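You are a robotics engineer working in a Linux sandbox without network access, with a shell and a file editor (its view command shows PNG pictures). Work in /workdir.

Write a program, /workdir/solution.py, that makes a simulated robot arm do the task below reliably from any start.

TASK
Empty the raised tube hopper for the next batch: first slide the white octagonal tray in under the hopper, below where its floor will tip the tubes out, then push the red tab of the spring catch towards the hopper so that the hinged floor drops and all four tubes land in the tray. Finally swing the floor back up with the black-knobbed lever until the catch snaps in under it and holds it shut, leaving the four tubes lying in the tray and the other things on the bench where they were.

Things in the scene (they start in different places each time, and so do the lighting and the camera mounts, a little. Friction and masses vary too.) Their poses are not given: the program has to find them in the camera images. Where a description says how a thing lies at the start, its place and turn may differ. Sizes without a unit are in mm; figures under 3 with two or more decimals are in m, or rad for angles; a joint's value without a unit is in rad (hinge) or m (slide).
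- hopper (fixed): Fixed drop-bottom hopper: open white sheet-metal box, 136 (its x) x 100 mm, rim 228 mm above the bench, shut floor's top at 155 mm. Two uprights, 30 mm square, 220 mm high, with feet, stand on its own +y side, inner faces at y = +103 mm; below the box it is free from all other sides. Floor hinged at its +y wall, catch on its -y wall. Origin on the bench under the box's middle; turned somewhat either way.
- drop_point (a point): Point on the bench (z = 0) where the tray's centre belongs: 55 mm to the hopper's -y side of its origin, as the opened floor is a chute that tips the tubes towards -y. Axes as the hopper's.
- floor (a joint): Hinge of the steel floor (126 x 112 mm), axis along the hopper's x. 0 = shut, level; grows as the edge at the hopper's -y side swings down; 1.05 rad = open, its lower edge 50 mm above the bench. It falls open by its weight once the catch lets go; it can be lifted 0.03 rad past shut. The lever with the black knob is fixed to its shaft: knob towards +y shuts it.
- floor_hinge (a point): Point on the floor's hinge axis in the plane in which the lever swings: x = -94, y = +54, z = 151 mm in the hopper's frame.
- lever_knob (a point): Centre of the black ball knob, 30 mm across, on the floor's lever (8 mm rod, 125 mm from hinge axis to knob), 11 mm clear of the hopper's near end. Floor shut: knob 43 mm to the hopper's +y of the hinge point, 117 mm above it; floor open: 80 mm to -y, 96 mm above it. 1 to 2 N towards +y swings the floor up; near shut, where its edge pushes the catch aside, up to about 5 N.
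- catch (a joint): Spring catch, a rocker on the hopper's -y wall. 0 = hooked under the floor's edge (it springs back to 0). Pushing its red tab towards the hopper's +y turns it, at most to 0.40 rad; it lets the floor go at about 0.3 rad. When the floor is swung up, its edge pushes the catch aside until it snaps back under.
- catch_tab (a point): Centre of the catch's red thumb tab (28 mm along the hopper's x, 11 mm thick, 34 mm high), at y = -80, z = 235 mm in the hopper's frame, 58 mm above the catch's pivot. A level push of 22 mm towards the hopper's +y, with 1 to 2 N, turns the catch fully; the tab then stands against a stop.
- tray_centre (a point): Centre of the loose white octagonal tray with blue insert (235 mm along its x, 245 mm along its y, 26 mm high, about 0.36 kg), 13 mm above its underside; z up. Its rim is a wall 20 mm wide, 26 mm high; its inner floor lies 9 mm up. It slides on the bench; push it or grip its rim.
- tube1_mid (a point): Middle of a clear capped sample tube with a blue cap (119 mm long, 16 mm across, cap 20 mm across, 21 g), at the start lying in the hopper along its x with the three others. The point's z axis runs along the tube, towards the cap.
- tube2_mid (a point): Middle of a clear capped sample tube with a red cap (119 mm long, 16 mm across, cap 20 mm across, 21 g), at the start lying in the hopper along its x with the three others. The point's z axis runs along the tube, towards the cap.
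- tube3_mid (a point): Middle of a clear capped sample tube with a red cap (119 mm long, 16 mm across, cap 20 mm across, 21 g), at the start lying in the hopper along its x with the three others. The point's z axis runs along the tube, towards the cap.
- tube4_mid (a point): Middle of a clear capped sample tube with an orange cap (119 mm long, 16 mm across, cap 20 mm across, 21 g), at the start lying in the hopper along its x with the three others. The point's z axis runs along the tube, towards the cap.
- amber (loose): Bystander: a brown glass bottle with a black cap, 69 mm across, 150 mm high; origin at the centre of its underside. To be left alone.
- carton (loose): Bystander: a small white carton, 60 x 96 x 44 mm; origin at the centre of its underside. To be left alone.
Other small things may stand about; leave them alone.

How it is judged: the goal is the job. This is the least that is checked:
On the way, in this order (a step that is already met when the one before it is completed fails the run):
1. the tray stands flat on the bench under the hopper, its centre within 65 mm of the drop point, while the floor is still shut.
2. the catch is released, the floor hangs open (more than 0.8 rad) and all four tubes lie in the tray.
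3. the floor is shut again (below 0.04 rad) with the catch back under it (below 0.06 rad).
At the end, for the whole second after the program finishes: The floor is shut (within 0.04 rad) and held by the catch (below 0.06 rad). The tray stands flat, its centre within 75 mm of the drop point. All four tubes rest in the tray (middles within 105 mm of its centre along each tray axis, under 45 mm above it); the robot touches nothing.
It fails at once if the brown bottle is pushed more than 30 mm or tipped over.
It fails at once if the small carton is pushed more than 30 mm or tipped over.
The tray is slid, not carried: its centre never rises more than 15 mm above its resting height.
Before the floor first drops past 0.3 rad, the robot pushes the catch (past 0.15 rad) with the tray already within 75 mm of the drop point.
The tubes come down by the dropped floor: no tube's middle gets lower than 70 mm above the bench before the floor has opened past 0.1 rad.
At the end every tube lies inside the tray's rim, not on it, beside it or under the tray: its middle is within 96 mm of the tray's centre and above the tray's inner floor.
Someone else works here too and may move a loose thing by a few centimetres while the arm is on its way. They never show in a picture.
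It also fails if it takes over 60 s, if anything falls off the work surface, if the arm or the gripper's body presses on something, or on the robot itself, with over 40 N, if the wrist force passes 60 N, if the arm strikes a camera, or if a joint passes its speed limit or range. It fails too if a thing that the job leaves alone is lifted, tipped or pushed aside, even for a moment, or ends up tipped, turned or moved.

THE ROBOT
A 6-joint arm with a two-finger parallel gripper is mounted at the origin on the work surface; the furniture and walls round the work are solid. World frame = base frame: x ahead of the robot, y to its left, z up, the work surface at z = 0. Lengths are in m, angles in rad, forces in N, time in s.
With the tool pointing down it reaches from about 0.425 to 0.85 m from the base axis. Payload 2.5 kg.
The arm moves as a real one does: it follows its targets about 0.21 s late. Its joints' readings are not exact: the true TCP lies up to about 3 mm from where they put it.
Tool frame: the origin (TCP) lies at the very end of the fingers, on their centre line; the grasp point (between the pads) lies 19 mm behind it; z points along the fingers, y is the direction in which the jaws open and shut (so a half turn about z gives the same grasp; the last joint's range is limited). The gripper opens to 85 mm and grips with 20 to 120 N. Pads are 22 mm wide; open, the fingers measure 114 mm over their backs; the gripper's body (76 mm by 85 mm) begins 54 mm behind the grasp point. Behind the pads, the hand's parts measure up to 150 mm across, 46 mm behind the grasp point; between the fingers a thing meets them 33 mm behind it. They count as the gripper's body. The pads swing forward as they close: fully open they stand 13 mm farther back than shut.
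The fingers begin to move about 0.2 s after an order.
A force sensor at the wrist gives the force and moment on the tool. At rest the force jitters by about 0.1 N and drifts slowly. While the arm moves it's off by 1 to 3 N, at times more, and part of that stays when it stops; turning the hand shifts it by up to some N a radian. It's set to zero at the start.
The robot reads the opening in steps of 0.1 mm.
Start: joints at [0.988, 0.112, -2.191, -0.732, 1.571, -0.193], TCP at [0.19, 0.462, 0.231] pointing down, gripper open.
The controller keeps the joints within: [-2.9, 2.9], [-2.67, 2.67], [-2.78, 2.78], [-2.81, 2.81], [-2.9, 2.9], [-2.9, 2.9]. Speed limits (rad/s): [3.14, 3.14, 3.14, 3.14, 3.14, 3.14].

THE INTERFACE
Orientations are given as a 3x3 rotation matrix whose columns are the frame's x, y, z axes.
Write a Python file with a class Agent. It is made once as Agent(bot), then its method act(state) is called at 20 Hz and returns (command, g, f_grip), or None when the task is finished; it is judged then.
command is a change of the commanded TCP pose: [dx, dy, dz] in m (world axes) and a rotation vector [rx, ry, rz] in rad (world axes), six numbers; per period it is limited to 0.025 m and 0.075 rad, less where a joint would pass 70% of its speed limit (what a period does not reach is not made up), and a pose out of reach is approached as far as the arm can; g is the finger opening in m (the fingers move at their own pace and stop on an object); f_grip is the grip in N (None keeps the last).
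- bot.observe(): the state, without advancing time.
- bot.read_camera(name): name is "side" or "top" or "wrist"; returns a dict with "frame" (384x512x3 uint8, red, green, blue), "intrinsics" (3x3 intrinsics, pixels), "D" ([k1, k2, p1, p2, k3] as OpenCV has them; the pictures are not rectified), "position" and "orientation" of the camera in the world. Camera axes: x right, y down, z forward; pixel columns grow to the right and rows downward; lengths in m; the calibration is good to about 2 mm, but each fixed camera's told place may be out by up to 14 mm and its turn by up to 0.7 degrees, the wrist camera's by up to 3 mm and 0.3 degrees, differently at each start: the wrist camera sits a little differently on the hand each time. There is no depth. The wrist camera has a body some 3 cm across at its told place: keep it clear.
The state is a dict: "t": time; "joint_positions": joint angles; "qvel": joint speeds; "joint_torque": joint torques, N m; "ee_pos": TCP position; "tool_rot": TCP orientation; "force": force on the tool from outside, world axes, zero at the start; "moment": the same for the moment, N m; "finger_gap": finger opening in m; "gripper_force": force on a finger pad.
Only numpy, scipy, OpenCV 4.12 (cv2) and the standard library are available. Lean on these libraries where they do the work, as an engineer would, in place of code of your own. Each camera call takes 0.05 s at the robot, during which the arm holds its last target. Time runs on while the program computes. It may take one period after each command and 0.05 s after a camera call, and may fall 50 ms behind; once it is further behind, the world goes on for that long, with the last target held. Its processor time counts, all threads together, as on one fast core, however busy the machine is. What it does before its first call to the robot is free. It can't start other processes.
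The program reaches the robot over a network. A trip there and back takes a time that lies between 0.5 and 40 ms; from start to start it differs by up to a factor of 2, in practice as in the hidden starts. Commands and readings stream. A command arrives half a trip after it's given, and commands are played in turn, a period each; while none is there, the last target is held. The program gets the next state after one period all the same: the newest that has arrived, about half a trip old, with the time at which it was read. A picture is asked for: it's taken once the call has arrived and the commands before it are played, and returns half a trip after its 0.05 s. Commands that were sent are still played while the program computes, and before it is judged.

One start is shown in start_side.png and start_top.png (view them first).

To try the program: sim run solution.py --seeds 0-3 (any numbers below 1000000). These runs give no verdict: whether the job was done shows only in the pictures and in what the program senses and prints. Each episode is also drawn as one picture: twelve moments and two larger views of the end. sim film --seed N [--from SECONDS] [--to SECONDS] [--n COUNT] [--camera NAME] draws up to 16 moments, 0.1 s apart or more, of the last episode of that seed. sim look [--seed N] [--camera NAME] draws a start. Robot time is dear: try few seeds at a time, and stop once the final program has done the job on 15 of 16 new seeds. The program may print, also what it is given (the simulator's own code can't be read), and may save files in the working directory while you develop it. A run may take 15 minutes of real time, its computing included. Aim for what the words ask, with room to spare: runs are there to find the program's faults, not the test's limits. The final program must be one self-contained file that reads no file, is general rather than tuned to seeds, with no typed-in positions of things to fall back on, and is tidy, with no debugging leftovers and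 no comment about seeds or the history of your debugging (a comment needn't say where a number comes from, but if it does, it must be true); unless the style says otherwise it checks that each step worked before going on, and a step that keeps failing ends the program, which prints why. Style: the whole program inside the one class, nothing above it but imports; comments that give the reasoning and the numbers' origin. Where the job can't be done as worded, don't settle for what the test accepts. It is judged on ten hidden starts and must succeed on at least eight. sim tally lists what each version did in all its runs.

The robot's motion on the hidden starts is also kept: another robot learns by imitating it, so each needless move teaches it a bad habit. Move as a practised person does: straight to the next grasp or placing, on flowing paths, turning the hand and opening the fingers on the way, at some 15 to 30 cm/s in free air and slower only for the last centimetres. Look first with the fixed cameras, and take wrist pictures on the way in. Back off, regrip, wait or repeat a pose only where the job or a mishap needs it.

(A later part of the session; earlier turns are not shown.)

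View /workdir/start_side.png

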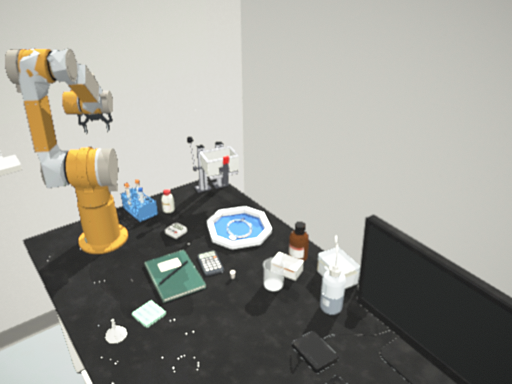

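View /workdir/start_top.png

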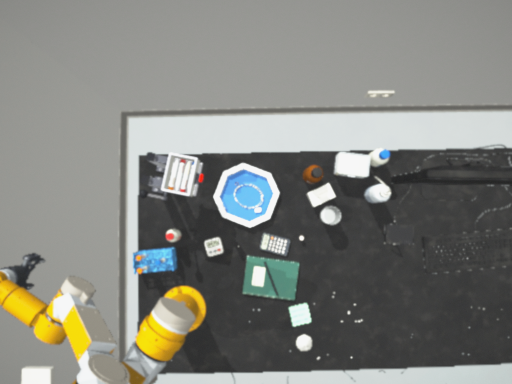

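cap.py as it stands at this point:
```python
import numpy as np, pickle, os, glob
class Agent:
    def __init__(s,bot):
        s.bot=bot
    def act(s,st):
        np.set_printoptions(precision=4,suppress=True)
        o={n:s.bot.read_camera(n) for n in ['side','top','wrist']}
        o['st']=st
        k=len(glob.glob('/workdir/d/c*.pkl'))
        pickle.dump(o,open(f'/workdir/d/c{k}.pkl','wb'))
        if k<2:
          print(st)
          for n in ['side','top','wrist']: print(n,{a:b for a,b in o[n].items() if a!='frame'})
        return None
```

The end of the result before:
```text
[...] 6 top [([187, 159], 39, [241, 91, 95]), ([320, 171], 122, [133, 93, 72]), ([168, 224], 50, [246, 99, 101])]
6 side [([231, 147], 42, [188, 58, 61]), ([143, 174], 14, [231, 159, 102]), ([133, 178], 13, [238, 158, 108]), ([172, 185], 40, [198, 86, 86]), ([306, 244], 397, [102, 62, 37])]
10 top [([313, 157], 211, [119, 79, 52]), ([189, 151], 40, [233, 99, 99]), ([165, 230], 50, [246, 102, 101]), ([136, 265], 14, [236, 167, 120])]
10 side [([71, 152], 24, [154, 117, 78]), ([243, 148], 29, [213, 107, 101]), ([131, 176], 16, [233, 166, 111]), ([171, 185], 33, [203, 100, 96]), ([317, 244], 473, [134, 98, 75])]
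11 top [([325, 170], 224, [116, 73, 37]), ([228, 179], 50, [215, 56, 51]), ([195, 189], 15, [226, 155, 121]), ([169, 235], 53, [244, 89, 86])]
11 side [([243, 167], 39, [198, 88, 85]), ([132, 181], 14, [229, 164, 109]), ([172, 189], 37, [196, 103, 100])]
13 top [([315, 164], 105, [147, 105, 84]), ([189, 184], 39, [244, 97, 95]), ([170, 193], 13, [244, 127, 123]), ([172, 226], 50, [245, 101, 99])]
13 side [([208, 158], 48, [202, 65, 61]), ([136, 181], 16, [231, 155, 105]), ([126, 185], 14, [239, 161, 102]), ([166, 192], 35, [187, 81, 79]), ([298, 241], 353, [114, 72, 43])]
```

```bash
cd /workdir; cat > solution.py <<'E'
import cv2
import numpy as np
from scipy.interpolate import BSpline
from scipy.optimize import least_squares
from scipy.spatial.transform import Rotation


class Agent:
    """Slides the tray under the hopper, trips the catch and swings the floor shut again.

    A thing's place is (x, y, yaw) on the bench. A hand pose is (x, y, z, heading, lean): heading
    is the bearing of the tool's x axis (the wrist camera's side), lean tips the top of the hand
    that way. Each step is a generator that yields one command per period.
    """

    class Failed(Exception):
        """A step that did not work and is not worth another try."""

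    DT = 0.05
    TRIES = 3

    # Hopper, in its own frame, from the task's description.
    DROP = np.array([0.0, -0.055])
    TAB = np.array([0.0, -0.080, 0.235])
    TAB_HALF = np.array([0.014, 0.0055, 0.017])
    TAB_STROKE = 0.022
    HINGE = np.array([-0.094, 0.054, 0.151])
    LEVER, KNOB_RADIUS = 0.125, 0.015
    LEVER_OPEN, LEVER_SHUT = np.arctan2(-80, 96), np.arctan2(43, 117)  # from upright, towards +y
    # Outlines as (bearing of the outward normal, distance from the centre) of each side.
    # The bead round the 136 x 100 mm box measures 140 x 104 mm in the wrist pictures.
    BOX = np.c_[np.arange(4) * np.pi / 2, [0.070, 0.052] * 2]
    BOX_Z = 0.226
    # The tray is 235 x 245 mm; its cut corners measure 126 mm from the centre in the pictures.
    TRAY = np.c_[np.arange(8) * np.pi / 4, [0.1175, 0.126, 0.1225, 0.126] * 2]
    TRAY_Z, RIM = 0.026, 0.020

    # The wrist link runs from 23 cm above the fingertips towards the base, at about the height
    # of the hopper's rim while the tray is held. Ending the slide with the hand on the tray's
    # -x, -y diagonal, and leaning outwards, keeps the link's axis 6 cm from the box.
    GRIP_BEARING = np.radians(218)
    LEAN = 0.28
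    GRIP_Z = 0.015    # the leaning pad's low corner then clears the tray's 9 mm floor by 3 mm
    OPENING = 0.050   # 15 mm to spare on each side of the rim
    GRIP_FORCE = 80   # the 22 mm pads must also pass on the moment that steers the tray
    PAD_HALF = 0.011
    OVER_Z = 0.345    # 6 cm above the top of the knob
    FAST = 0.28

    def __init__(self, bot):
        self.bot = bot
        self.job = self.run()
        self.gap = self.OPENING

    def act(self, state):
        self.state = state
        try:
            return next(self.job, None)
        except self.Failed as reason:
            print("Stopped:", reason)
            return None

    # ------------------------------------------------------------------ the job

    def run(self):
        self.rotation = Rotation.from_matrix(self.state["tool_rot"])
        self.pose = np.r_[self.state["ee_pos"], self.rotation.as_euler("ZYX")[:2]]
        self.survey()
        yield from self.place_tray()
        yield from self.drop_floor()
        yield from self.shut_floor()
        print("Done.")

    def place_tray(self):
        """Ends with the shut fingers just short of the tab and the tray seen in place."""
        lead_in = self.over_hopper
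        for _ in range(self.TRIES):
            if not (yield from self.grip_rim(lead_in)):
                yield from self.let_go()
                yield from self.move([np.r_[self.pose[:2], 0.14, self.pose[3:]]], [0.2])
                yield from self.settle()
                self.look_for_tray(self.bot.read_camera("wrist"), 0.07)
                lead_in = list
                continue
            yield from self.slide_tray()
            yield from self.let_go()
            if (yield from self.rise_to_tab()):
                return
            lead_in = lambda: [self.at_hopper(-0.03, -0.20, 0.23)]
        raise self.Failed("the tray could not be brought under the hopper")

    def over_hopper(self):
        """Way points round the base and over the box, which the wrist camera sees from above."""
        entry = self.at_hopper(-0.025, 0.16, self.OVER_Z, 0.0, 0.0)
        leave = self.at_hopper(-0.025, -0.14, self.OVER_Z, 0.0, 0.0)
        bend = (self.home + entry) / 2
        bend[:2] *= np.hypot(*self.home[:2]) / np.hypot(*bend[:2])
        bend[2] = self.OVER_Z
        return [bend, entry, leave]

    def grip_rim(self, lead_in):
        """Goes to the rim, correcting the path from wrist pictures; True if the rim is held."""
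        self.choose_side()

        def way():
            grip = self.rim_pose(self.tray)
            return lead_in() + [np.r_[grip[:2], z, grip[3:]] for z in (0.17, 0.06, self.GRIP_Z)]

        hopper_shots = [] if self.hopper_seen else [0.035, -0.005]   # hand's y in the hopper frame
        # The last picture comes late, as someone may still shift the tray.
        tray_shots = [0.26, 0.15, 0.085]                             # hand's height
        speeds = [self.FAST] * (len(way()) - 2) + [0.14, 0.05]
        self.gap = self.OPENING
        seen, rest = False, None
        for command in self.move(way, speeds):
            yield command
            hand = self.state["ee_pos"]
            if hopper_shots:
                if self.to_local(self.hopper, hand)[1] < hopper_shots[0]:
                    hopper_shots.pop(0)
                    self.look_for_hopper(self.bot.read_camera("wrist"))
                    if not hopper_shots and not self.hopper_seen:
                        raise self.Failed("the wrist camera did not find the hopper")
            elif tray_shots and hand[2] < tray_shots[0]:
                tray_shots.pop(0)
                seen = self.look_for_tray(self.bot.read_camera("wrist"), 0.06)
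                rest = self.state["force"]
                if not tray_shots and not seen:
                    return False
            elif not tray_shots and self.state["force"][2] - rest[2] > 10:
                return False   # a finger has landed on the rim
        # The fingers start as late as the arm arrives, so they can be ordered shut at once.
        self.gap = 0.0
        for _ in range(24):
            yield self.step(self.pose)
            if self.state["gripper_force"] > self.GRIP_FORCE / 3:
                break
        return abs(self.state["finger_gap"] - self.RIM) < 0.006

    def slide_tray(self):
        """Moves the tray's centre straight to the drop point, turning it on the way."""
        turn = self.wrap(self.hopper[2] + self.GRIP_BEARING - self.tray[2] - self.TRAY[self.side, 0])
        goal = np.r_[self.to_world(self.hopper, self.DROP), self.tray[2] + turn]
        way = [self.rim_pose(place) for place in np.linspace(self.tray, goal, 5)[1:]]
        rest = self.state["force"]
        for command in self.move(way, [0.17, 0.17, 0.17, 0.10]):
            yield command
            if np.linalg.norm(self.state["force"] - rest) > 30:
                raise self.Failed("the tray or the arm ran into something during the slide")
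        self.tray = goal

    def let_go(self):
        self.gap = self.OPENING
        for _ in range(20):
            yield self.step(self.pose)
            if self.state["finger_gap"] > self.RIM + 0.006:
                return
        raise self.Failed("the fingers did not open")

    def rise_to_tab(self):
        """Bows up and round the catch to the tab; True if the tray is then seen in place."""
        heading = self.GRIP_BEARING - 1.5 * np.pi
        way = [np.r_[self.pose[:2], 0.055, self.pose[3:]],
               self.at_hopper(-0.075, -0.18, 0.13, heading - 0.25),
               self.tab_pose(-0.055), self.tab_pose(-0.014)]
        placed = None
        for command in self.move(way, [0.15, self.FAST, 0.2, 0.05], end_speed=0.04):
            yield command
            height = self.state["ee_pos"][2]
            if height > 0.045:
                self.gap = 0.0
            if placed is None and height > 0.19:
                placed = self.tray_in_place(self.bot.read_camera("wrist"), 0.02)
                if not placed:
                    break
        return placed

    def drop_floor(self):
        """Pushes the tab home and goes on to the knob, checking the drop on the way."""
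        yield from self.push([self.tab_pose(self.TAB_STROKE + 0.003)], [0.03], 5.0)
        yield from self.settle()
        self.bot.read_camera("wrist")
        self.bot.read_camera("side")
        yield from self.move([self.tab_pose(-0.025), self.tab_pose(-0.025, self.HINGE[0]),
                              self.knob_pose(self.LEVER_OPEN - 0.12)], [0.12, 0.15, 0.06])
        self.bot.read_camera("wrist")
        self.bot.read_camera("side")

    def shut_floor(self):
        arc = np.linspace(self.LEVER_OPEN, self.LEVER_SHUT + 0.06, 9)
        speeds = np.interp(arc, [self.LEVER_OPEN, -0.4, 0.0, self.LEVER_SHUT - 0.1], [0.06, 0.12, 0.12, 0.02])
        yield from self.push([self.knob_pose(a) for a in arc], speeds, 10.0)
        yield from self.move([self.knob_pose(self.LEVER_SHUT - 0.25) + [0, 0, 0.04, 0, 0]], [0.15])
        yield from self.settle()
        self.bot.read_camera("wrist")
        self.bot.read_camera("side")

    # ------------------------------------------------------------------ hand poses

    def at_hopper(self, x, y, z, heading=-np.pi / 2, lean=LEAN):
        """A pose in the hopper's frame; by default the fingers' edges face +y, ready to push."""
        return np.r_[self.to_world(self.hopper, [x, y]), z, self.hopper[2] + heading, lean]

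    def rim_pose(self, tray, side=None):
        """The pose astride the middle of a side of the tray."""
        bearing, reach = self.TRAY[self.side if side is None else side]
        middle = self.to_world(tray, (reach - self.RIM / 2) * self.unit(bearing))
        return np.r_[middle, self.GRIP_Z, self.wrap(tray[2] + bearing + np.pi / 2), self.LEAN]

    def tab_pose(self, stroke, x=0.0):
        """The pose in which the fingertips have pushed the tab by `stroke` (below 0: a gap)."""
        face = self.TAB[1] - self.TAB_HALF[1]
        # The tips meet the tab a little below its centre, as they ride up it when it tilts.
        return self.at_hopper(x, face + stroke - self.PAD_HALF * np.cos(self.LEAN), self.TAB[2] - 0.006)

    def knob_pose(self, angle):
        """The pose with the fingers' edges against the knob when the lever stands at `angle`."""
        # Leaning less as the lever rises keeps the push close to the knob's own way, so that
        # the pads' friction cannot jam it.
        lean = np.interp(angle, [self.LEVER_OPEN, self.LEVER_SHUT], [self.LEAN, 0.0])
        knob = self.HINGE[1:] + self.LEVER * np.array([np.sin(angle), np.cos(angle)])
        facing, along = self.unit(lean), self.unit(lean - np.pi / 2)
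        tip = knob - (self.KNOB_RADIUS + self.PAD_HALF) * facing + 0.013 * along
        return self.at_hopper(self.HINGE[0], *tip, lean=lean)

    def choose_side(self):
        """Picks the side that needs little turning and leaves room for fingers and camera."""
        def cost(side):
            pose = self.rim_pose(self.tray, side)
            bearing = pose[3] - np.pi / 2
            finger = pose[:2] + 0.035 * self.unit(bearing)
            knuckle = pose[:2] + 0.07 * self.unit(bearing) + 0.02 * self.unit(pose[3])
            camera = pose[:2] + 0.11 * self.unit(pose[3])
            cramped = max(0.0, 0.04 - self.distance(self.clutter, finger))
            cramped += sum(max(0.0, 0.07 - self.distance(self.bottle, p)) for p in (knuckle, camera))
            # Turning the tray by a radian is as bad as 25 mm too little room.
            return abs(self.wrap(bearing - self.hopper[2] - self.GRIP_BEARING)) + 40 * cramped

        # Only on the sides to the arm's right does the hand lean away from the base.
        right = np.arctan2(self.tray[1], self.tray[0]) - np.radians(110)
        sides = np.flatnonzero(np.abs(self.wrap(self.tray[2] + self.TRAY[:, 0] - right)) < np.radians(45))
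        self.side = min(sides, key=cost)

    # ------------------------------------------------------------------ motion

    def step(self, pose):
        """The command that takes the commanded pose to `pose`."""
        rotation = Rotation.from_euler("ZYX", [pose[3], pose[4], np.pi])
        change = np.r_[pose[:3] - self.pose[:3], (rotation * self.rotation.inv()).as_rotvec()]
        self.pose, self.rotation = np.array(pose), rotation
        return change, self.gap, self.GRIP_FORCE

    def move(self, way, speeds, end_speed=0.0):
        """Follows a spline that rounds off the corners of the way points, at their speeds.

        `way` may be a function; the path then bends smoothly as the points it returns change.
        """
        start = self.pose
        wanted = lambda: np.vstack([start, *(way() if callable(way) else way)])
        points = wanted()
        degree = min(2, len(points) - 1)
        knots = np.r_[[0] * degree, np.linspace(0, 1, len(points) - degree + 1), [1] * degree]
        blend = BSpline(knots, np.eye(len(points)), degree)
        u = np.linspace(0, 1, 200)
        # A radian of the hand's turn counts as 0.25 m of travel.
        legs = np.diff(blend(u) @ points, axis=0) * [1, 1, 1, 0.25, 0.25]
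        lengths = np.linalg.norm(legs, axis=1) + 1e-9
        distance = np.r_[0, np.cumsum(lengths)]
        limit = blend(u) @ np.r_[speeds[0], speeds]
        limit[0], limit[-1] = self.speed, end_speed
        # Fastest profile under these limits that speeds up and slows down at 0.7 m/s^2.
        speed = np.sqrt(np.min(limit ** 2 + 2 * 0.7 * np.abs(distance[:, None] - distance), axis=1))
        times = np.r_[0, np.cumsum(2 * lengths / (speed[1:] + speed[:-1]))]
        ticks = np.linspace(0, times[-1], int(np.ceil(times[-1] / self.DT)) + 1)[1:]
        self.speed = 0.0
        for weights in blend(np.interp(ticks, times, u)):
            while True:
                change = wanted() - points
                largest = np.abs(change * [1, 1, 1, 0.25, 0.25]).max()
                points += change * min(0.35, 0.005 / (largest + 1e-9))
                # Near the bench, line up with a goal that has shifted before going lower.
                if largest < 0.005 or self.pose[2] > 0.06:
                    break
                yield self.step(previous @ points)
            yield self.step(weights @ points)
            previous = weights
        self.speed = end_speed

    def push(self, way, speeds, limit):
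        """Moves until the way ends or something pushes back along the hopper's y with `limit`."""
        back = np.r_[-self.unit(self.hopper[2] + np.pi / 2), 0]
        rest = self.state["force"]
        for command in self.move(way, speeds):
            yield command
            if (self.state["force"] - rest) @ back > limit:
                return

    def settle(self):
        """Lets the arm, 0.21 s behind its targets, arrive."""
        for _ in range(5):
            yield self.step(self.pose)

    # ------------------------------------------------------------------ finding things

    def survey(self):
        """First places from the fixed cameras, good to some 3 cm."""
        self.home, self.speed, self.hopper_seen = self.pose, 0.0, []
        top, side = self.bot.read_camera("top"), self.bot.read_camera("side")

        # Of the small red things, the tab is the one whose two sight lines meet at its height.
        pairs = [(a, b) for a in self.red_spots(top, 12) for b in self.red_spots(side, 12)]
        if not pairs:
            raise self.Failed("no red tab in the fixed cameras' pictures")
        apart = [np.linalg.norm(self.on_plane(top, a, self.TAB[2]) - self.on_plane(side, b, self.TAB[2]))
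                 for a, b in pairs]
        if min(apart) > 0.10:
            raise self.Failed("the fixed cameras do not agree on where the red tab is")
        in_top, self.tab_in_side = pairs[np.argmin(apart)]
        self.hopper = self.box_behind_tab(top, in_top, np.radians(np.arange(-50, 51, 3)))

        # The tray's insert is the largest blue patch.
        r, g, b = cv2.split(top["frame"].astype(int))
        blue = ((b - r > 45) & (b >= g)).astype(np.uint8)
        patches = cv2.findContours(blue, cv2.RETR_EXTERNAL, cv2.CHAIN_APPROX_SIMPLE)[0]
        if not patches:
            raise self.Failed("no blue tray in the top camera's picture")
        middle = cv2.minEnclosingCircle(max(patches, key=cv2.contourArea))[0]
        self.tray = np.r_[self.on_plane(top, middle, self.TRAY_Z), 0.0]
        if not self.look_for_tray(top, 0.02, np.radians(np.arange(0, 180, 5))):
            raise self.Failed("the blue patch in the top camera's picture has not the tray's outline")

        # What stands round the tray is kept as offsets from it: the camera's error then cancels.
        bench = np.median(self.plan_view(top, self.tray, 0.0, 0.3, 0.005)[0][..., 1])
        view = self.plan_view(top, self.tray, self.TRAY_Z, 0.3, 0.005)[0].astype(int)
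        offsets = np.dstack(np.meshgrid(*[np.linspace(-0.3, 0.3, len(view))] * 2))
        outside = np.linalg.norm(offsets, axis=2) > 0.145
        r, g, b = np.moveaxis(view, 2, 0)
        self.clutter = offsets[outside & (view.max(2) > bench + 50)]
        self.bottle = offsets[outside & (r - g > 20) & (g - b > 8) & (r < 180)]
        self.surveyed_tray = self.tray[:2]

    def distance(self, offsets, point):
        return np.linalg.norm(offsets + self.tray[:2] - point, axis=1).min(initial=1.0)

    def box_behind_tab(self, camera, tab_pixel, yaws):
        """The hopper's place with its tab at that pixel, turned to fit the white box best."""
        tab = self.on_plane(camera, tab_pixel, self.TAB[2] + 0.003)
        grey = self.whiteness(camera["frame"])
        points, normals = self.outline(self.BOX)

        def contrast(place):
            inner, outer = (self.sample(camera, grey, self.to_world(place, points + d * normals), self.BOX_Z)
                            for d in (-0.003, 0.005))
            return np.nansum(np.clip(inner - outer, -40, 60))

        return max((np.r_[self.to_world([*tab, yaw], -self.TAB[:2]), yaw] for yaw in yaws), key=contrast)

    def look_for_hopper(self, camera):
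        """Refines the hopper's place from a wrist picture taken above the box."""
        expected = self.to_world(self.hopper, self.TAB[:2])
        # From this height the tab fills several hundred pixels, more than any cap near it.
        tabs = [p for p in self.red_spots(camera, 250)
                if np.linalg.norm(self.on_plane(camera, p, self.TAB[2]) - expected) < 0.06]
        if not tabs:
            return
        guess = self.box_behind_tab(camera, tabs[0], self.hopper[2] + np.radians(np.arange(-16, 17, 2)))
        place, share = self.fit_outline(camera, guess, self.BOX, self.BOX_Z, 0.155)
        if share > 0.45 and np.linalg.norm(place[:2] - guess[:2]) < 0.012:
            self.hopper_seen.append(place)
            self.hopper = np.mean(self.hopper_seen, axis=0)

    def look_for_tray(self, camera, reach, turns=np.radians(np.arange(-20, 21, 5))):
        """Finds the tray within `reach` and `turns` of its last place; True if it was found."""
        cell, half = 0.003, 0.147
        view, valid = self.plan_view(camera, self.tray, self.TRAY_Z, half + cell * round(reach / cell), cell)
        # Clipping makes the rim in shadow count as much as the rim in full light.
        white = (np.clip(self.whiteness(view), 50, 120) - 85) * valid
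        grid = np.dstack(np.meshgrid(*[np.linspace(-half, half, round(2 * half / cell) + 1)] * 2))
        best = -np.inf
        for yaw in self.tray[2] + turns:
            beyond = (grid @ self.unit(yaw + self.TRAY[:, 0]) - self.TRAY[:, 1]).max(2)
            template = np.select([beyond > 0.012, beyond > 0, beyond > -self.RIM], [0, -1, 1], 0)
            scores = cv2.matchTemplate(white.astype(np.float32), template.astype(np.float32), cv2.TM_CCORR)
            _, score, _, corner = cv2.minMaxLoc(scores)
            if score > best:
                best, guess = score, np.r_[self.tray[:2] + cell * (np.array(corner) - len(scores) // 2), yaw]
        place, share = self.fit_outline(camera, guess, self.TRAY, self.TRAY_Z, 0.0)
        if share > 0.3:
            self.tray = place
        return share > 0.3

    def tray_in_place(self, camera, tolerance):
        found = self.look_for_tray(camera, 0.06)
        return found and np.linalg.norm(self.to_local(self.hopper, self.tray) - self.DROP) < tolerance

    def fit_outline(self, camera, place, sides, top, bottom):
        """Fits a white upright prism's silhouette; returns its place and the share of it that fits."""
        grey = self.whiteness(camera["frame"])
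        points, normals = self.outline(sides)
        # Where the camera sees a wall from outside, the silhouette is that wall's lower edge.
        eye = self.to_local(place, camera["position"])
        heights = np.where(((eye - points) * normals).sum(1) > 0, bottom, top)
        pixel = (camera["position"][2] - top) / camera["intrinsics"][0, 0]
        for span in (0.008, 0.004):
            offsets = np.linspace(-1, 1, 33) * max(span, 2.5 * pixel)
            across = self.to_world(place, points[:, None] + offsets[:, None] * normals[:, None])
            profile = self.sample(camera, grey, across, heights[:, None])
            fall = np.nan_to_num(profile[:, :-4] - profile[:, 4:])
            good = np.isfinite(profile).all(1) & (fall.max(1) > 8) & (profile[:, 0] > profile[:, -1])
            if good.sum() < 12:
                return place, 0.0
            weight = np.clip(fall - 0.6 * fall.max(1, keepdims=True), 0, None)[good, :, None]
            edges = (across[good, 2:-2] * weight).sum(1) / weight.sum(1)
            misfit = lambda p: ((self.to_local(p, edges) - points[good]) * normals[good]).sum(1)
            place = least_squares(misfit, place, loss="cauchy", f_scale=max(0.001, pixel / 2), x_scale=[1, 1, 10]).x
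        return place, np.sum(np.abs(misfit(place)) < max(0.002, pixel)) / len(points)

    # ------------------------------------------------------------------ pictures and geometry

    @staticmethod
    def whiteness(image):
        """High for white and grey, low for the dark bench and for coloured things."""
        return np.minimum(image[..., 0], image[..., 2]).astype(np.float32)

    @staticmethod
    def red_spots(camera, least):
        """Centres of the red patches of at least that many pixels, largest first."""
        r, g, b = cv2.split(camera["frame"].astype(np.int16))
        red = (r - g > 50) & (r > 1.6 * g) & (g - b < 0.2 * (r - g))
        _, _, stats, centres = cv2.connectedComponentsWithStats(red.astype(np.uint8))
        areas = stats[1:, cv2.CC_STAT_AREA]
        return [centres[1 + i] for i in np.argsort(-areas) if areas[i] >= least]

    @classmethod
    def outline(cls, sides):
        """Points along a convex outline, clear of its corners, and their outward normals."""
        normals = cls.unit(sides[:, 0]).T
        corners = np.array([np.linalg.solve(normals[[i - 1, i]], sides[[i - 1, i], 1]) for i in range(len(sides))])
        count = 96 // len(sides)
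        points = corners + np.linspace(0.1, 0.9, count)[:, None, None] * (np.roll(corners, -1, axis=0) - corners)
        return points.reshape(-1, 2), np.tile(normals, (count, 1))

    @staticmethod
    def project(camera, xy, z):
        """Pixels of world points. The lenses have radial distortion only."""
        points = np.concatenate([xy, np.broadcast_to(z, xy.shape[:-1])[..., None]], axis=-1)
        rays = (points - camera["position"]) @ camera["orientation"]
        flat = rays[..., :2] / np.maximum(rays[..., 2:], 1e-3)
        r2 = np.minimum((flat ** 2).sum(-1, keepdims=True), 2.0)
        k1, k2, _, _, k3 = camera["D"]
        lens = camera["intrinsics"]
        return (flat * (1 + r2 * (k1 + r2 * (k2 + r2 * k3))) * lens.diagonal()[:2] + lens[:2, 2]).astype(np.float32)

    @classmethod
    def sample(cls, camera, image, xy, z):
        """A float image's values at world points; NaN outside the picture."""
        pixels = cls.project(camera, xy, z)
        values = cv2.remap(image, pixels.reshape(len(xy), -1, 2), None, cv2.INTER_LINEAR, borderValue=np.nan)
        return values.reshape(xy.shape[:-1])

    @classmethod
    def plan_view(cls, camera, centre, z, half, cell):
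        """The picture redrawn on a level square (columns x, rows y), and where that is in view."""
        ticks = np.linspace(-half, half, round(2 * half / cell) + 1)
        pixels = cls.project(camera, np.dstack(np.meshgrid(ticks, ticks)) + centre[:2], z)
        view = cv2.remap(camera["frame"], pixels, None, cv2.INTER_LINEAR)
        return view, view.any(2)

    @staticmethod
    def on_plane(camera, pixel, z):
        """Where a pixel's sight line meets the level plane at height z."""
        flat = cv2.undistortPoints(np.array([[pixel]], float), camera["intrinsics"], camera["D"]).ravel()
        ray = camera["orientation"] @ np.r_[flat, 1]
        return camera["position"][:2] + ray[:2] * (z - camera["position"][2]) / ray[2]

    @classmethod
    def to_world(cls, place, xy):
        return np.asarray(xy) @ cls.unit(place[2] + np.array([0, np.pi / 2])).T + place[:2]

    @classmethod
    def to_local(cls, place, xy):
        return (xy[..., :2] - place[:2]) @ cls.unit(place[2] + np.array([0, np.pi / 2]))

    @staticmethod
    def unit(bearing):
        return np.array([np.cos(bearing), np.sin(bearing)])

    @staticmethod
    def wrap(angle):
        return (angle + np.pi) % (2 * np.pi) - np.pi
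E
cat > off.py <<'E'
import numpy as np,pickle,cv2,time
from solution import Agent
np.set_printoptions(precision=4,suppress=True,linewidth=150)
class B:
    def __init__(s,o):s.o=o
    def read_camera(s,n):return s.o[n]
class A(Agent):
    def fit_outline(s,*a):
        r=super().fit_outline(*a);print('   fit',a[1],r);return r
def draw(a,c,k=3):
    im=cv2.resize(c['frame'],None,fx=k,fy=k,interpolation=cv2.INTER_CUBIC)
    for pl,S,z in [(a.hopper,a.BOX,a.BOX_Z),(a.tray,a.TRAY,a.TRAY_Z)]:
        for p in a.project(c,a.to_world(pl,a.outline(S)[0]),z): 
            if abs(p).max()<2000: cv2.circle(im,tuple(((p+.5)*k-.5).round().astype(int).tolist()),1,(255,0,255),-1)
    return im
if __name__=='__main__':
  T=[]
  for k in list(range(1,14))+[0]:
    o=pickle.load(open(f'd/c{k}.pkl','rb'));a=A(B(o));a.pose=np.zeros(5);t=time.process_time();a.survey();a.choose_side()
    g=a.rim_pose(a.tray);print(k,a.hopper,np.degrees(a.hopper[2]),a.tray,g,np.degrees(g[3])+270,time.process_time()-t)
    im=draw(a,o['top']);
    for P,col in [(a.clutter,(0,255,0)),(a.bottle,(255,0,0))]:
      for p in a.project(o['top'],P+a.tray[:2],.026):cv2.circle(im,tuple((p*3+1).astype(int).tolist()),1,col,-1)
    for q in [g[:2],g[:2]+.11*a.unit(g[3])]: cv2.circle(im,tuple((a.project(o['top'],q[None],.026)[0]*3+1).astype(int).tolist()),8,(255,128,0),2)
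    T.append(im[345:795,420:1080])
  T.append(T[0]*0)
  cv2.imwrite('a.png',np.vstack([np.hstack(T[i:i+3]) for i in range(0,15,3)])[...,::-1])
  L,P=pickle.load(open('d/ex.pkl','rb'));W=[p for p in P if p['n']=='wrist']
  h0=a.hopper;t0=a.tray
  for i in [2,3,4,5,11]:
    a.hopper=h0;a.hopper_seen=[];t=time.process_time();a.look_for_hopper(W[i]);print(i,a.hopper,time.process_time()-t)
  for i in range(3,14):
    a.tray=t0;t=time.process_time();r=a.look_for_tray(W[i],.06);print(i,r,a.tray,time.process_time()-t)
E
python3 off.py
```

View /workdir/a.png

```text
   fit [ 0.4757 -0.2745  0.5236] (array([ 0.4711, -0.2758,  0.4747]), np.float64(0.6354166666666666))
1 [ 0.5481 -0.0598 -0.0349] -2.0 [ 0.4711 -0.2758  0.4747] [ 0.3755 -0.3249  0.015  -1.0961  0.28  ] 207.20018165537402 0.2791665540000001
   fit [ 0.4632 -0.2394  0.7854] (array([ 0.4609, -0.2408,  0.7456]), np.float64(0.625))
2 [ 0.5893 -0.0289  0.384 ] 22.0 [ 0.4609 -0.2408  0.7456] [ 0.3819 -0.3138  0.015  -0.8252  0.28  ] 222.7190527284137 0.2546610089999999
   fit [ 0.5116 -0.2558  2.9671] (array([ 0.5168, -0.2593,  2.9124]), np.float64(0.75))
3 [ 0.5785 -0.0283  0.2269] 13.0 [ 0.5168 -0.2593  2.9124] [ 0.4183 -0.3205  0.015  -1.0146  0.28  ] 211.8654899301185 0.260961781
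   fit [ 0.4296 -0.233   0.1745] (array([ 0.4367, -0.2318,  0.2267]), np.float64(0.7083333333333334))
4 [0.5676 0.0048 0.2793] 16.0 [ 0.4367 -0.2318  0.2267] [ 0.3752 -0.3302  0.015  -0.5587  0.28  ] 237.98938545522145 0.261601722
   fit [ 0.4311 -0.2179  0.5236] (array([ 0.4248, -0.2203,  0.4661]), np.float64(0.6354166666666666))
5 [ 0.5611 -0.0236  0.1745] 10.0 [ 0.4248 -0.2203  0.4661] [ 0.3288 -0.2686  0.015  -1.1047  0.28  ] 206.7065780458535 0.2731169160000002
   fit [ 0.4453 -0.2271  1.3963] (array([ 0.4422, -0.2367,  1.3709]), np.float64(0.65625))
6 [0.5356 0.0129 0.0175] 1.0 [ 0.4422 -0.2367  1.3709] [ 0.3456 -0.3008  0.015  -0.9853  0.28  ] 213.5441117764961 0.27819201799999993
   fit [ 0.5102 -0.2751  1.9199] (array([ 0.5134, -0.2824,  1.9283]), np.float64(0.5625))
7 [ 0.5155 -0.0507 -0.2443] -14.0 [ 0.5134 -0.2824  1.9283] [ 0.408  -0.3218  0.015  -1.2133  0.28  ] 200.48116430250155 0.2653445969999999
   fit [ 0.4881 -0.2003  0.3491] (array([ 0.4774, -0.2044,  0.4342]), np.float64(0.6875))
8 [ 0.5705 -0.0116  0.384 ] 22.0 [ 0.4774 -0.2044  0.4342] [ 0.4375 -0.3133  0.015  -0.3512  0.28  ] 249.8773681861621 0.27986503900000015
   fit [ 0.4651 -0.3136  2.0944] (array([ 0.4626, -0.307 ,  2.0616]), np.float64(0.59375))
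9 [0.5617 0.0035 0.1745] 10.0 [ 0.4626 -0.307   2.0616] [ 0.3634 -0.36    0.015  -1.08    0.28  ] 208.12000811439037 0.2603602439999997
   fit [ 0.4623 -0.2302  2.3562] (array([ 0.4533, -0.2214,  2.4225]), np.float64(0.6458333333333334))
10 [ 0.55   -0.0117  0.384 ] 22.0 [ 0.4533 -0.2214  2.4225] [ 0.3792 -0.3061  0.015  -0.7191  0.28  ] 228.797573450739 0.2666015980000003
   fit [ 0.4603 -0.3938  2.9671] (array([ 0.4713, -0.3946,  2.9889]), np.float64(0.6770833333333334))
11 [ 0.4979 -0.1233 -0.192 ] -11.0 [ 0.4713 -0.3946  2.9889] [ 0.3778 -0.4632  0.015  -0.9381  0.28  ] 216.25126402259247 0.2735198159999994
   fit [ 0.4689 -0.2136  2.1817] (array([ 0.4729, -0.2193,  2.0622]), np.float64(0.65625))
12 [ 0.5268  0.027  -0.0873] -5.0 [ 0.4729 -0.2193  2.0622] [ 0.3737 -0.2724  0.015  -1.0794  0.28  ] 208.15497009590507 0.2644186510000006
   fit [ 0.4914 -0.2555  1.4835] (array([ 0.4898, -0.2619,  1.4982]), np.float64(0.5416666666666666))
13 [ 0.4956  0.0178 -0.3491] -20.0 [ 0.4898 -0.2619  1.4982] [ 0.4021 -0.3378  0.015  -0.858   0.28  ] 220.84033306594483 0.2992288260000002
   fit [ 0.4555 -0.1984  0.3491] (array([ 0.4497, -0.2006,  0.4066]), np.float64(0.6354166666666666))
0 [0.5335 0.0314 0.0698] 4.0 [ 0.4497 -0.2006  0.4066] [ 0.4068 -0.3083  0.015  -0.3788  0.28  ] 248.29909374308076 0.3001758109999999
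   fit [0.5602 0.0523 0.2793] (array([0.5623, 0.0441, 0.2773]), np.float64(0.21875))
2 [0.5335 0.0314 0.0698] 0.020549629999999652
   fit [0.5595 0.0376 0.2793] (array([0.5597, 0.0299, 0.1593]), np.float64(0.22916666666666666))
3 [0.5335 0.0314 0.0698] 0.02341852799999966
   fit [0.5611 0.0225 0.2443] (array([0.5596, 0.0179, 0.1305]), np.float64(0.1875))
4 [0.5335 0.0314 0.0698] 0.027476097999999283
   fit [0.5624 0.0078 0.2094] (array([0.5603, 0.0002, 0.1323]), np.float64(0.20833333333333334))
5 [0.5335 0.0314 0.0698] 0.02075476600000048
   fit [0.5604 0.0195 0.2443] (array([0.5573, 0.0201, 0.0368]), np.float64(0.20833333333333334))
11 [0.5335 0.0314 0.0698] 0.026218508000000362
   fit [ 0.4647 -0.2606  0.4066] (array([ 0.4694, -0.2593,  0.4804]), np.float64(0.2708333333333333))
3 False [ 0.4497 -0.2006  0.4066] 0.10323506499999979
   fit [ 0.4767 -0.2186  0.5812] (array([ 0.4796, -0.215 ,  0.5391]), np.float64(0.19791666666666666))
4 False [ 0.4497 -0.2006  0.4066] 0.10471497799999963
   fit [ 0.4587 -0.2606  0.7557] (array([ 0.4621, -0.2757,  0.5606]), np.float64(0.3333333333333333))
5 True [ 0.4621 -0.2757  0.5606] 0.09844506700000011
   fit [ 0.4587 -0.2606  0.7557] (array([ 0.4616, -0.2716,  0.7447]), np.float64(0.22916666666666666))
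6 False [ 0.4497 -0.2006  0.4066] 0.08135163300000059
   fit [ 0.4557 -0.2606  0.7557] (array([ 0.4602, -0.2721,  0.7833]), np.float64(0.20833333333333334))
7 False [ 0.4497 -0.2006  0.4066] 0.09226140799999971
   fit [ 0.4977 -0.2576  0.5812] (array([ 0.4996, -0.2598,  0.5768]), np.float64(0.11458333333333333))
8 False [ 0.4497 -0.2006  0.4066] 0.097553263
   fit [ 0.4647 -0.2246  0.7557] (array([ 0.4622, -0.2186,  0.7781]), np.float64(0.08333333333333333))
9 False [ 0.4497 -0.2006  0.4066] 0.08949048299999962
   fit [ 0.4647 -0.2606  0.7557] (array([ 0.4643, -0.2729,  0.7046]), np.float64(0.21875))
10 False [ 0.4497 -0.2006  0.4066] 0.07938090199999959
   fit [ 0.4767 -0.2186  0.5812] (array([ 0.4765, -0.213 ,  0.5905]), np.float64(0.17708333333333334))
11 False [ 0.4497 -0.2006  0.4066] 0.08425943499999988
   fit [ 0.4497 -0.2606  0.0576] (array([ 0.4545, -0.2681, -0.2603]), np.float64(0.22916666666666666))
12 False [ 0.4497 -0.2006  0.4066] 0.0980900259999995
   fit [ 0.4467 -0.2366  0.0576] (array([ 0.4475, -0.2467,  0.0047]), np.float64(0.11458333333333333))
13 False [ 0.4497 -0.2006  0.4066] 0.09214222700000008
```

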